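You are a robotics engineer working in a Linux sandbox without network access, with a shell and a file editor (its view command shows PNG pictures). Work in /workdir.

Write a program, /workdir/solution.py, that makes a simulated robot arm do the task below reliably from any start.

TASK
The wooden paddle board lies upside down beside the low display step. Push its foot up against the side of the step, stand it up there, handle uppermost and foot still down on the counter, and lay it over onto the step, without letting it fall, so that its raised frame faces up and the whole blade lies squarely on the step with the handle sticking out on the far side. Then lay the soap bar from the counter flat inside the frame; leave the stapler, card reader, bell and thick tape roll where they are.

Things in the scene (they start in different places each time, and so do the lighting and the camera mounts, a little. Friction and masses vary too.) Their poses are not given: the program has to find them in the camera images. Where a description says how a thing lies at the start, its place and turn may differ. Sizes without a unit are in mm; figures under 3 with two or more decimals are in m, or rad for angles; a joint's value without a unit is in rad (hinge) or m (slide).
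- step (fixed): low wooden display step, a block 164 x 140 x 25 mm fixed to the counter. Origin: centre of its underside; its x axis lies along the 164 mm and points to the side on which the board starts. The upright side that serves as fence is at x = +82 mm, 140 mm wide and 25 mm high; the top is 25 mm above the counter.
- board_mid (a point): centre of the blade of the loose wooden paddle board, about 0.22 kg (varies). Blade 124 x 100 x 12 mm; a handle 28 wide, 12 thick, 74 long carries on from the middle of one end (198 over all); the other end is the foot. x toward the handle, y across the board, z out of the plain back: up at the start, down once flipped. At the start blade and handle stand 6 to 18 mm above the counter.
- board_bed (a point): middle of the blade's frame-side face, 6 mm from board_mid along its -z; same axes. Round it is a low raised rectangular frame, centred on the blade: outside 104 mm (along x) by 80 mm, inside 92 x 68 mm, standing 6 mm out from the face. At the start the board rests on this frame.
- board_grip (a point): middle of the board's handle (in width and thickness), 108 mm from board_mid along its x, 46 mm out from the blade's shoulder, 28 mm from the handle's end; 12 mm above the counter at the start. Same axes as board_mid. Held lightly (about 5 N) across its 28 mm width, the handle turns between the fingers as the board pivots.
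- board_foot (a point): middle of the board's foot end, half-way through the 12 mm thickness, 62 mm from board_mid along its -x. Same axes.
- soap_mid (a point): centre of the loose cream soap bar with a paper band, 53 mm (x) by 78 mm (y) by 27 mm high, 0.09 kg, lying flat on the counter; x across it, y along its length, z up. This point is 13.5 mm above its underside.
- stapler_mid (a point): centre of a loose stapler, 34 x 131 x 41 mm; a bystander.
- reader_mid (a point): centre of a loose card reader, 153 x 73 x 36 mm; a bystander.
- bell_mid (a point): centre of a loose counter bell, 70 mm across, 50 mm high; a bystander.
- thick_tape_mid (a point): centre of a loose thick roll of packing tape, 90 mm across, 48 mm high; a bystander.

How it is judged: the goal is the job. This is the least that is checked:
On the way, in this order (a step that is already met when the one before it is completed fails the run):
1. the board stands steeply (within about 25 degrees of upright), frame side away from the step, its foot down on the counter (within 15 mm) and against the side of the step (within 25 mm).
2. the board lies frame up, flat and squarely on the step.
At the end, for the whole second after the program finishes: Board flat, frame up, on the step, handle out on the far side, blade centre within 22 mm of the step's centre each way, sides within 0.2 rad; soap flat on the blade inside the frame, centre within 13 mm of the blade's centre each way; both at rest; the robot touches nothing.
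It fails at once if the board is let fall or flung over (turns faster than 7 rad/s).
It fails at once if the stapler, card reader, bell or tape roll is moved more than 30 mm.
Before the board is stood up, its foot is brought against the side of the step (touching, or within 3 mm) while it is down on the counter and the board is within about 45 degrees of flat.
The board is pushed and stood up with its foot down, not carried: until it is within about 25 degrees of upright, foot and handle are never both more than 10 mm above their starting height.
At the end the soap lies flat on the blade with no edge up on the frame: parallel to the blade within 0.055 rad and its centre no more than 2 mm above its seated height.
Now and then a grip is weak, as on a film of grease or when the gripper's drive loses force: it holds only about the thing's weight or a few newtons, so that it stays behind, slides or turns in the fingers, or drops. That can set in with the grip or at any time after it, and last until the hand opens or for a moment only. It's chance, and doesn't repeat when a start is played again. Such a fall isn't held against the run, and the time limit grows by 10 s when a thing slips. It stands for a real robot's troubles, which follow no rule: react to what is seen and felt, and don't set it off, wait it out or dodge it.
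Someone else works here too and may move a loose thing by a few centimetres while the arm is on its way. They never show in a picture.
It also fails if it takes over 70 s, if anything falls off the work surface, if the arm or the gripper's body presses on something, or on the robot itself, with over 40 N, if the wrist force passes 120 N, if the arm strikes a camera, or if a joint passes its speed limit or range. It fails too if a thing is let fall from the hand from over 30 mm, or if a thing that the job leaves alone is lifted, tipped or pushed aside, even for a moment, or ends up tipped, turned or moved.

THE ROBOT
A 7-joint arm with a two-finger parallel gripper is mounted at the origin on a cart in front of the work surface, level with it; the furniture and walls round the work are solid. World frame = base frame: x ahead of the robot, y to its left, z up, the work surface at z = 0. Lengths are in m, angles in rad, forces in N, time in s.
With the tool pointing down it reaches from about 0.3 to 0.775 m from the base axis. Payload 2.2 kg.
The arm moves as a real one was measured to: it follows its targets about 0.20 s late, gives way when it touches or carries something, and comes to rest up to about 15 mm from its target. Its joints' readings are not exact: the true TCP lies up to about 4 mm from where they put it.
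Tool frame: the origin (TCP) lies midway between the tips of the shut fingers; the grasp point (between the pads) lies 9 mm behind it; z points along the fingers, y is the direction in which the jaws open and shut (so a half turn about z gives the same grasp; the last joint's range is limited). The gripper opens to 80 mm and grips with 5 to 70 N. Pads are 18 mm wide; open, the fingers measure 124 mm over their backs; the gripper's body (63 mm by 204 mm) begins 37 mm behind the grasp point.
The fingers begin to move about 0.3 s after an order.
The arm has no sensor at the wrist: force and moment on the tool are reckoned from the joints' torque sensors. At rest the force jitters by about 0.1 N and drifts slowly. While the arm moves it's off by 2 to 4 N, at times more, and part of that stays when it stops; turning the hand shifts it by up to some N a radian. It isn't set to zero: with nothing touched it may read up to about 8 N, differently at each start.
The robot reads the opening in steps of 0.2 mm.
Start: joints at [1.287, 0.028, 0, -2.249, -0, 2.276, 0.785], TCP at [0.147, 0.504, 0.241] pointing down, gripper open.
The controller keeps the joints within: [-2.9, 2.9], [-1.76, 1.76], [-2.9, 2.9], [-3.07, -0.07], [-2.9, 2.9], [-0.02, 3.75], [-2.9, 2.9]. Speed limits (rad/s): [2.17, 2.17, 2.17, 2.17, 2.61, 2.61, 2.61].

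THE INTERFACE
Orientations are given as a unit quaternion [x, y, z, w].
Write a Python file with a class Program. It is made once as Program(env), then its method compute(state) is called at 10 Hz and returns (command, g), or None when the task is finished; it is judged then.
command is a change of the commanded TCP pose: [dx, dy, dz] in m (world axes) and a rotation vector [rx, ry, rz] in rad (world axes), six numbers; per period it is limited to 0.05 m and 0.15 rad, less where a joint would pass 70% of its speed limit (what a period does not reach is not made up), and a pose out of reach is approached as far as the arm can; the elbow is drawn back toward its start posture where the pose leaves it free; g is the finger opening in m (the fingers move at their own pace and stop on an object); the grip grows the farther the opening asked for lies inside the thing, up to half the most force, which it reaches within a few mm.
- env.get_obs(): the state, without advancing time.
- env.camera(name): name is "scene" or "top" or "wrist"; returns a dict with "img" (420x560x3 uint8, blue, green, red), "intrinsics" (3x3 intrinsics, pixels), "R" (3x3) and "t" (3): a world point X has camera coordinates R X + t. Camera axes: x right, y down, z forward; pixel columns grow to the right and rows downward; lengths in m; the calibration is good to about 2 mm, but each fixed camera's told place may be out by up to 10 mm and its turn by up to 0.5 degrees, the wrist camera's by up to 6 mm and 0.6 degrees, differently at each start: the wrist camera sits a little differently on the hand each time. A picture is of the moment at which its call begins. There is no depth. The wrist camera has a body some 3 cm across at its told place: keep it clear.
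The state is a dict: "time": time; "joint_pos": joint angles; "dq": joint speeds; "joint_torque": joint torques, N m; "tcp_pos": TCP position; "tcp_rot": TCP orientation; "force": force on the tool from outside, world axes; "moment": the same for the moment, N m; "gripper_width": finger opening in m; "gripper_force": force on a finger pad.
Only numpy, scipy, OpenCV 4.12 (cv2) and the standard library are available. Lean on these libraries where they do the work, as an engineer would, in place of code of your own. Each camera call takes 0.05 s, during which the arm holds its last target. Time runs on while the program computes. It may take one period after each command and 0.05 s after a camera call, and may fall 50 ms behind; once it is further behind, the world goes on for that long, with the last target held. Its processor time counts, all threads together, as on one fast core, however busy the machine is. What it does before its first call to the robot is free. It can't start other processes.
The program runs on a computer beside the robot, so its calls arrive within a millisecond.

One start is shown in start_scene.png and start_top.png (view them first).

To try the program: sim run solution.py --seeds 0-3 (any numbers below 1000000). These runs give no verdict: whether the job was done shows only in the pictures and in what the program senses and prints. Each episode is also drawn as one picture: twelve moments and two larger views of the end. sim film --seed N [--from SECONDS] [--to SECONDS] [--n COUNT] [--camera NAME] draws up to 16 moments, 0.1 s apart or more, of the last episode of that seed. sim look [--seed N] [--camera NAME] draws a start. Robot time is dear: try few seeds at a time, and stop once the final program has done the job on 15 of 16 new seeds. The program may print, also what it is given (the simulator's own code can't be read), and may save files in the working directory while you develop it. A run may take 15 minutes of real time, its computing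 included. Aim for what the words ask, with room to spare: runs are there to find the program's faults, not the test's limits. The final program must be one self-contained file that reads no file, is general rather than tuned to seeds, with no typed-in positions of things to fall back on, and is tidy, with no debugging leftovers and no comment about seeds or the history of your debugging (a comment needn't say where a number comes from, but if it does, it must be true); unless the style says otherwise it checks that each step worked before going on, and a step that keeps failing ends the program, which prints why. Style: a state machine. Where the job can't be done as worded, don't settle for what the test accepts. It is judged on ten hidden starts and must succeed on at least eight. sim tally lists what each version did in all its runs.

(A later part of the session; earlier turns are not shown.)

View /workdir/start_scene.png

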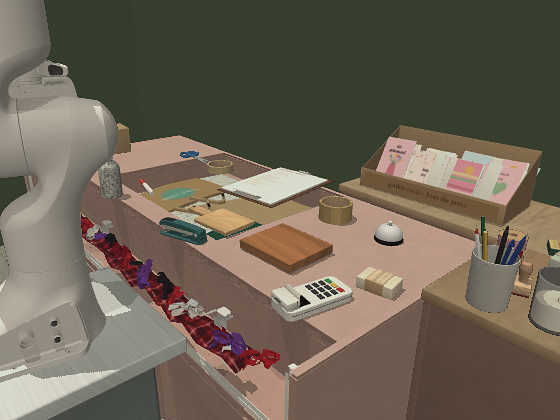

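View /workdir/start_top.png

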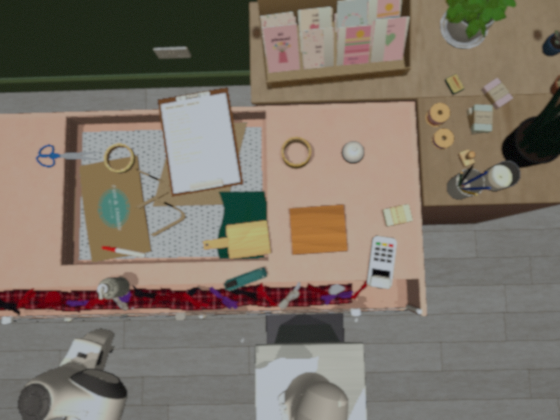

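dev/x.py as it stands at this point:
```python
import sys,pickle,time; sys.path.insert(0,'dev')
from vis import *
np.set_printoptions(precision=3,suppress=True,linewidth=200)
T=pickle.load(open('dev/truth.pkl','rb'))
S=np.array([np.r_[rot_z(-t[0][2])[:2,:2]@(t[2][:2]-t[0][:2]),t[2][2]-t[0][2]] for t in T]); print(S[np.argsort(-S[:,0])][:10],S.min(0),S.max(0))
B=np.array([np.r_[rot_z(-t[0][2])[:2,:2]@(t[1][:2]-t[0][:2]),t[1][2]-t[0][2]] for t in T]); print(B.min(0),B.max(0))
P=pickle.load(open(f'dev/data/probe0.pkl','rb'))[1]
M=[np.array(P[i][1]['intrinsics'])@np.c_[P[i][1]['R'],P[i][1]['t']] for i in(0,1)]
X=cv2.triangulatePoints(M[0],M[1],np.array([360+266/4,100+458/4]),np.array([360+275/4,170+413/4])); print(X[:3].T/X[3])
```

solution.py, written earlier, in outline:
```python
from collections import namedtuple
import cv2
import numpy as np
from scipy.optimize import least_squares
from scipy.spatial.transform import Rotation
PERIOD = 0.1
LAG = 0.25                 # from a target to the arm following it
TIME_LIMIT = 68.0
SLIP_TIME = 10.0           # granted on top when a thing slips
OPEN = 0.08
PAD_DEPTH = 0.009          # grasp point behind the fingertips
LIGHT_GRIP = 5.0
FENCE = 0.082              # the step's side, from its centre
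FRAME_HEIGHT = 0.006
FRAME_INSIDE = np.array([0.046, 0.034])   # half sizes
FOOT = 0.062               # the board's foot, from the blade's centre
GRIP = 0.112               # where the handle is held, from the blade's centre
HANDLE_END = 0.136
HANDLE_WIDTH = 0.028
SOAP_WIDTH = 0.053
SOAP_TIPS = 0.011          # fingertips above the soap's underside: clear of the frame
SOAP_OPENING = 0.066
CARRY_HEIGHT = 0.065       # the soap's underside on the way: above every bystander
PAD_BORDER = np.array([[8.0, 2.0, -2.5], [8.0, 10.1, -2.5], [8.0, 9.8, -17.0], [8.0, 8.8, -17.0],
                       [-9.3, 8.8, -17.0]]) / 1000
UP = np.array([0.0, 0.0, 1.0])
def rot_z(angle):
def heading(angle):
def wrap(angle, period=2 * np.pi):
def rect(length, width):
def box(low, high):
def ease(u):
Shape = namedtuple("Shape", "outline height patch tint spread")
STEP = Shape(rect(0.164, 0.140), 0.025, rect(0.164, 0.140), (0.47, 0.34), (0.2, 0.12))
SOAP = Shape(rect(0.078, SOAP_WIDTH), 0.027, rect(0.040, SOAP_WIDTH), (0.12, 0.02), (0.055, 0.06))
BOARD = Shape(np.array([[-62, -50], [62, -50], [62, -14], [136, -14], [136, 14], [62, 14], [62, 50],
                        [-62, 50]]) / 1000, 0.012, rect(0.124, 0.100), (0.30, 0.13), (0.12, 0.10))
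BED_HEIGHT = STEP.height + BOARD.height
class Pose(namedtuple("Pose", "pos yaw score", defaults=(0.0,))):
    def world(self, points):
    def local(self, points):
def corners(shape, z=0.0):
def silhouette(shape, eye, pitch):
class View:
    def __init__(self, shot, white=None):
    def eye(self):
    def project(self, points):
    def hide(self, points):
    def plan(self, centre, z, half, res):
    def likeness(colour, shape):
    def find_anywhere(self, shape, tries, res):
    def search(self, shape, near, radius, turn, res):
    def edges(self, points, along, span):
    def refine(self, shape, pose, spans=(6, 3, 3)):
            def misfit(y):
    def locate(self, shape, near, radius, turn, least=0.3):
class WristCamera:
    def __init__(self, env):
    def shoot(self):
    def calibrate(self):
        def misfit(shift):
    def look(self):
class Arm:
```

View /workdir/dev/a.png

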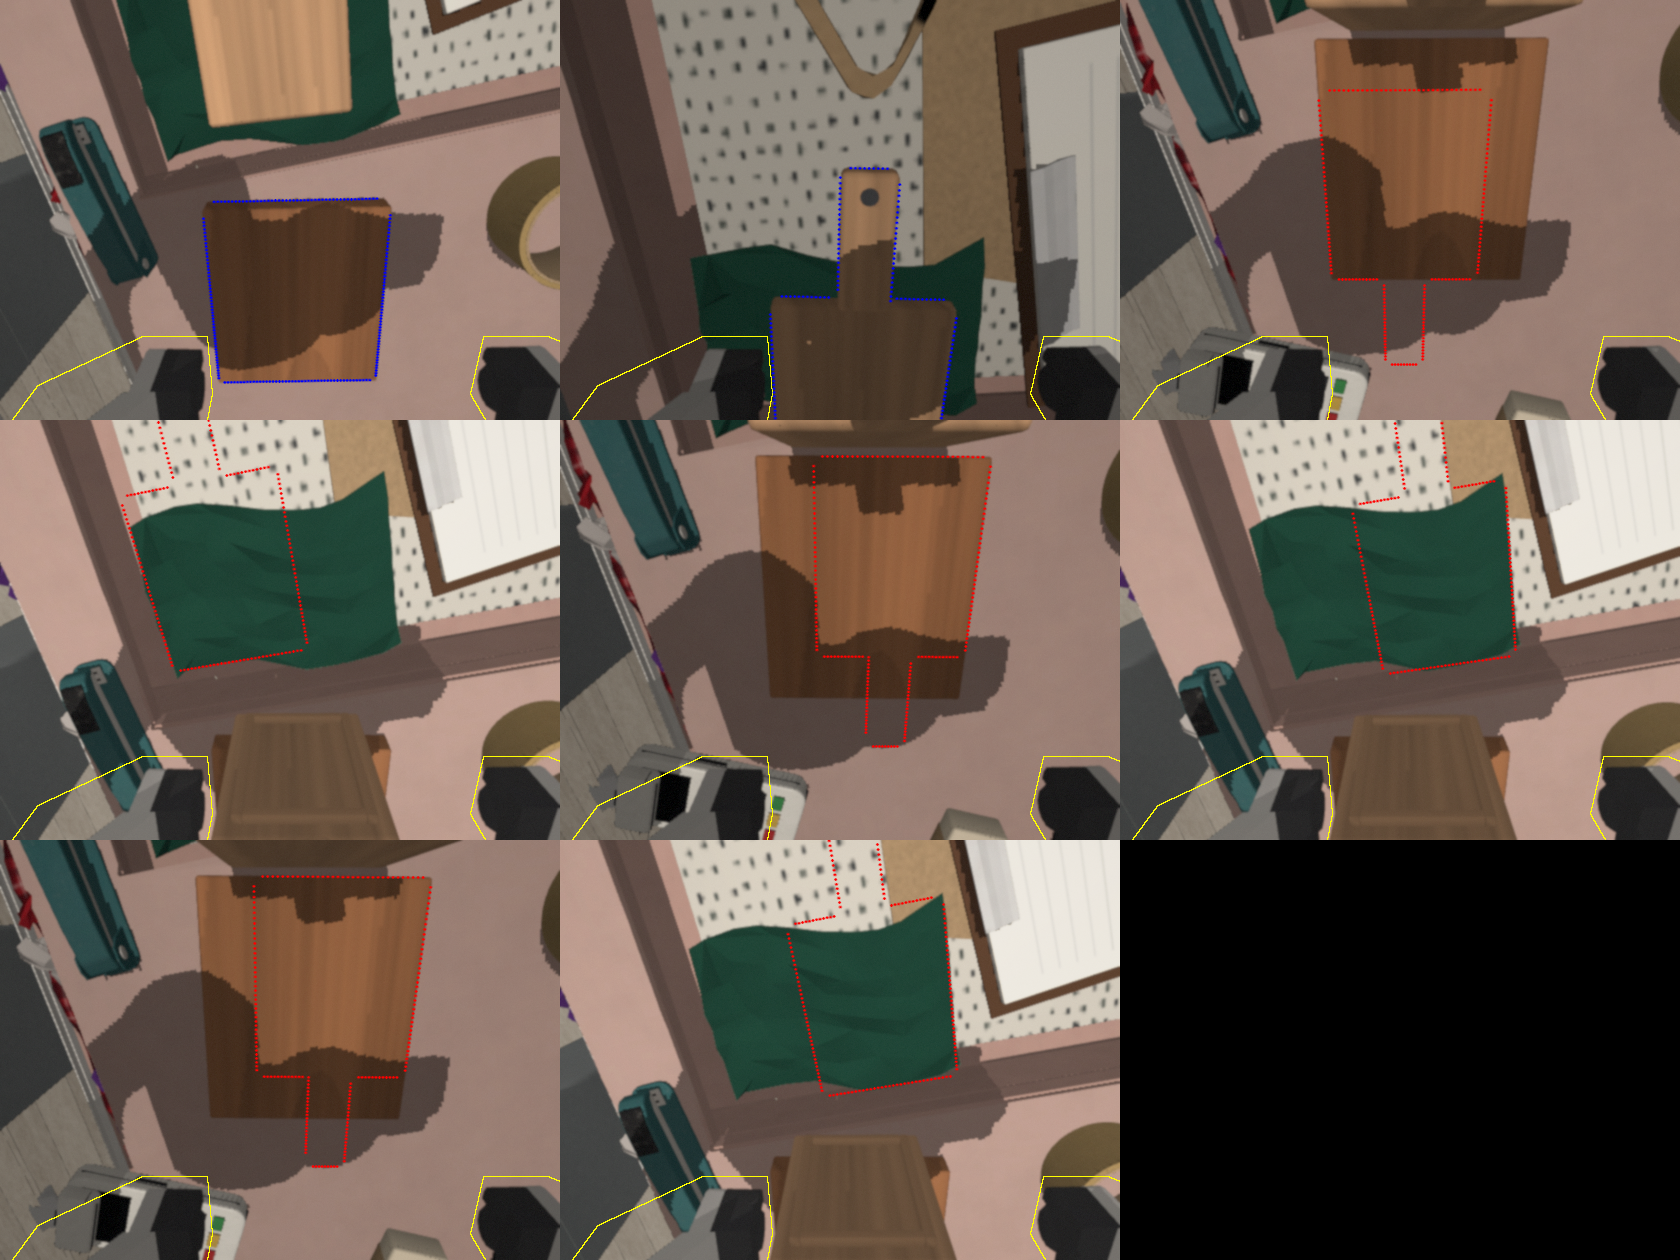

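```bash
cd /workdir; cat > dev/x.py <<'E'
import sys,pickle,glob; sys.path.insert(0,'.')
from solution import *
np.set_printoptions(precision=4,suppress=True,linewidth=200)
R=pickle.load(open(glob.glob('dev/data/run_19399*')[0],'rb')); step=Pose(*R['step'])
class E:
    def get_obs(s): return s.p[2]
    def camera(s,n): return s.p[1]
e=E(); w=WristCamera(e); w.white=View(R['pics'][0][1]).white; e.p=R['pics'][1]; w.calibrate(); print(w.shift)
for p in R['pics'][2:]:
    e.p=p; v=w.look(); s=v.locate(STEP,step,.02,.1); print(p[2]['time'],step.local(p[2]['tcp_pos']),s and (step.local(s.pos),s.yaw-step.yaw,s.score))
for st,ref,*_ in R['log']:
    if 9<st['time']<21: 
        if round(st['time']*10)%5==0: print(round(st['time'],1),(Rotation.from_quat(st['tcp_rot'])*Arm.pointing_down(ref[3]).inv()).as_rotvec(),st['moment'])
E
python3 dev/x.py; sim film --seed 0 --from 9 --to 24 --n 12 --camera top
```

```text
[ 0.0037 -0.0028  0.0011]
3.7417 [ 0.1053 -0.0051  0.2081] (array([-0.,  0., -0.]), np.float64(-5.385369341581736e-07), np.float64(1.0))
5.5667 [0.3134 0.0232 0.1066] None
26.3917 [-0.0099  0.0005  0.1907] (array([ 0.0023, -0.0004,  0.0007]), np.float64(0.0010550410843563895), np.float64(1.0))
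28.3333 [ 0.1979 -0.0009  0.1893] None
30.2917 [-0.0087  0.0015  0.1899] (array([ 0.0024, -0.0004,  0.0007]), np.float64(0.0013402359472964864), np.float64(1.0))
32.2167 [ 0.1986 -0.0021  0.1893] None
34.3167 [-0.0086  0.0016  0.1899] (array([ 0.0024, -0.0004,  0.0007]), np.float64(0.0011247264912315202), np.float64(1.0))
36.45 [ 0.1986 -0.0021  0.1893] None
9.5 [ 0.001  -0.0004  0.025 ] [ 0.4457 -0.248  -0.1199]
10.0 [ 0.0027 -0.0039  0.0312] [ 0.8527  0.5009 -0.259 ]
10.5 [ 0.0027 -0.0049 -0.001 ] [ 1.0086 -0.3114 -0.2301]
11.0 [ 0.0004 -0.0001 -0.0087] [ 0.8502 -0.6114 -0.15  ]
11.5 [-0.0014  0.0011 -0.0114] [ 0.7233 -0.0803 -0.1558]
12.0 [-0.0017  0.0012 -0.0069] [ 0.663  -0.2084 -0.2344]
12.5 [ 0.0023 -0.0004  0.0022] [ 1.3101 -0.3661 -0.207 ]
13.0 [ 0.0083 -0.0062  0.006 ] [ 1.9872 -0.6257 -0.0427]
13.5 [ 0.0097 -0.0079  0.0055] [ 2.9851 -0.5401  0.0363]
14.0 [ 0.0058 -0.0044  0.0119] [ 1.4882 -0.4721 -0.0627]
14.5 [ 0.0016 -0.      0.0086] [ 1.3144 -0.9536  0.1258]
15.0 [ 0.0008 -0.0008  0.0029] [ 1.5724 -1.0001  0.1897]
15.5 [-0.0002 -0.0004  0.0002] [ 1.416  -0.9271  0.2438]
16.0 [-0.001  -0.0002  0.    ] [ 1.6339 -1.0728  0.1512]
16.5 [-0.0011 -0.0001  0.0001] [ 1.632  -1.0505  0.1553]
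17.0 [-0.0011 -0.0001  0.0001] [ 1.6049 -1.0813  0.1565]
17.5 [-0.0011 -0.      0.0001] [ 1.5518 -1.0596  0.1741]
18.0 [-0.0011 -0.      0.    ] [ 1.6857 -1.0069  0.1528]
18.5 [-0.0011 -0.     -0.0009] [ 1.5428 -0.896   0.1205]
19.0 [-0.0011  0.     -0.0024] [ 1.5024 -0.7999  0.0441]
19.5 [-0.0036  0.0054 -0.0062] [ 1.2823 -0.455  -0.1061]
20.0 [-0.0043  0.0068 -0.0081] [ 1.5489 -0.1553 -0.1648]
20.5 [ 0.0007 -0.0051 -0.0118] [ 1.2377 -0.2669 -0.1635]
21.0 [-0.0029  0.0008 -0.0046] [ 0.6973 -0.29   -0.0671]
picture: /workdir/pics/part_0_0.png
```

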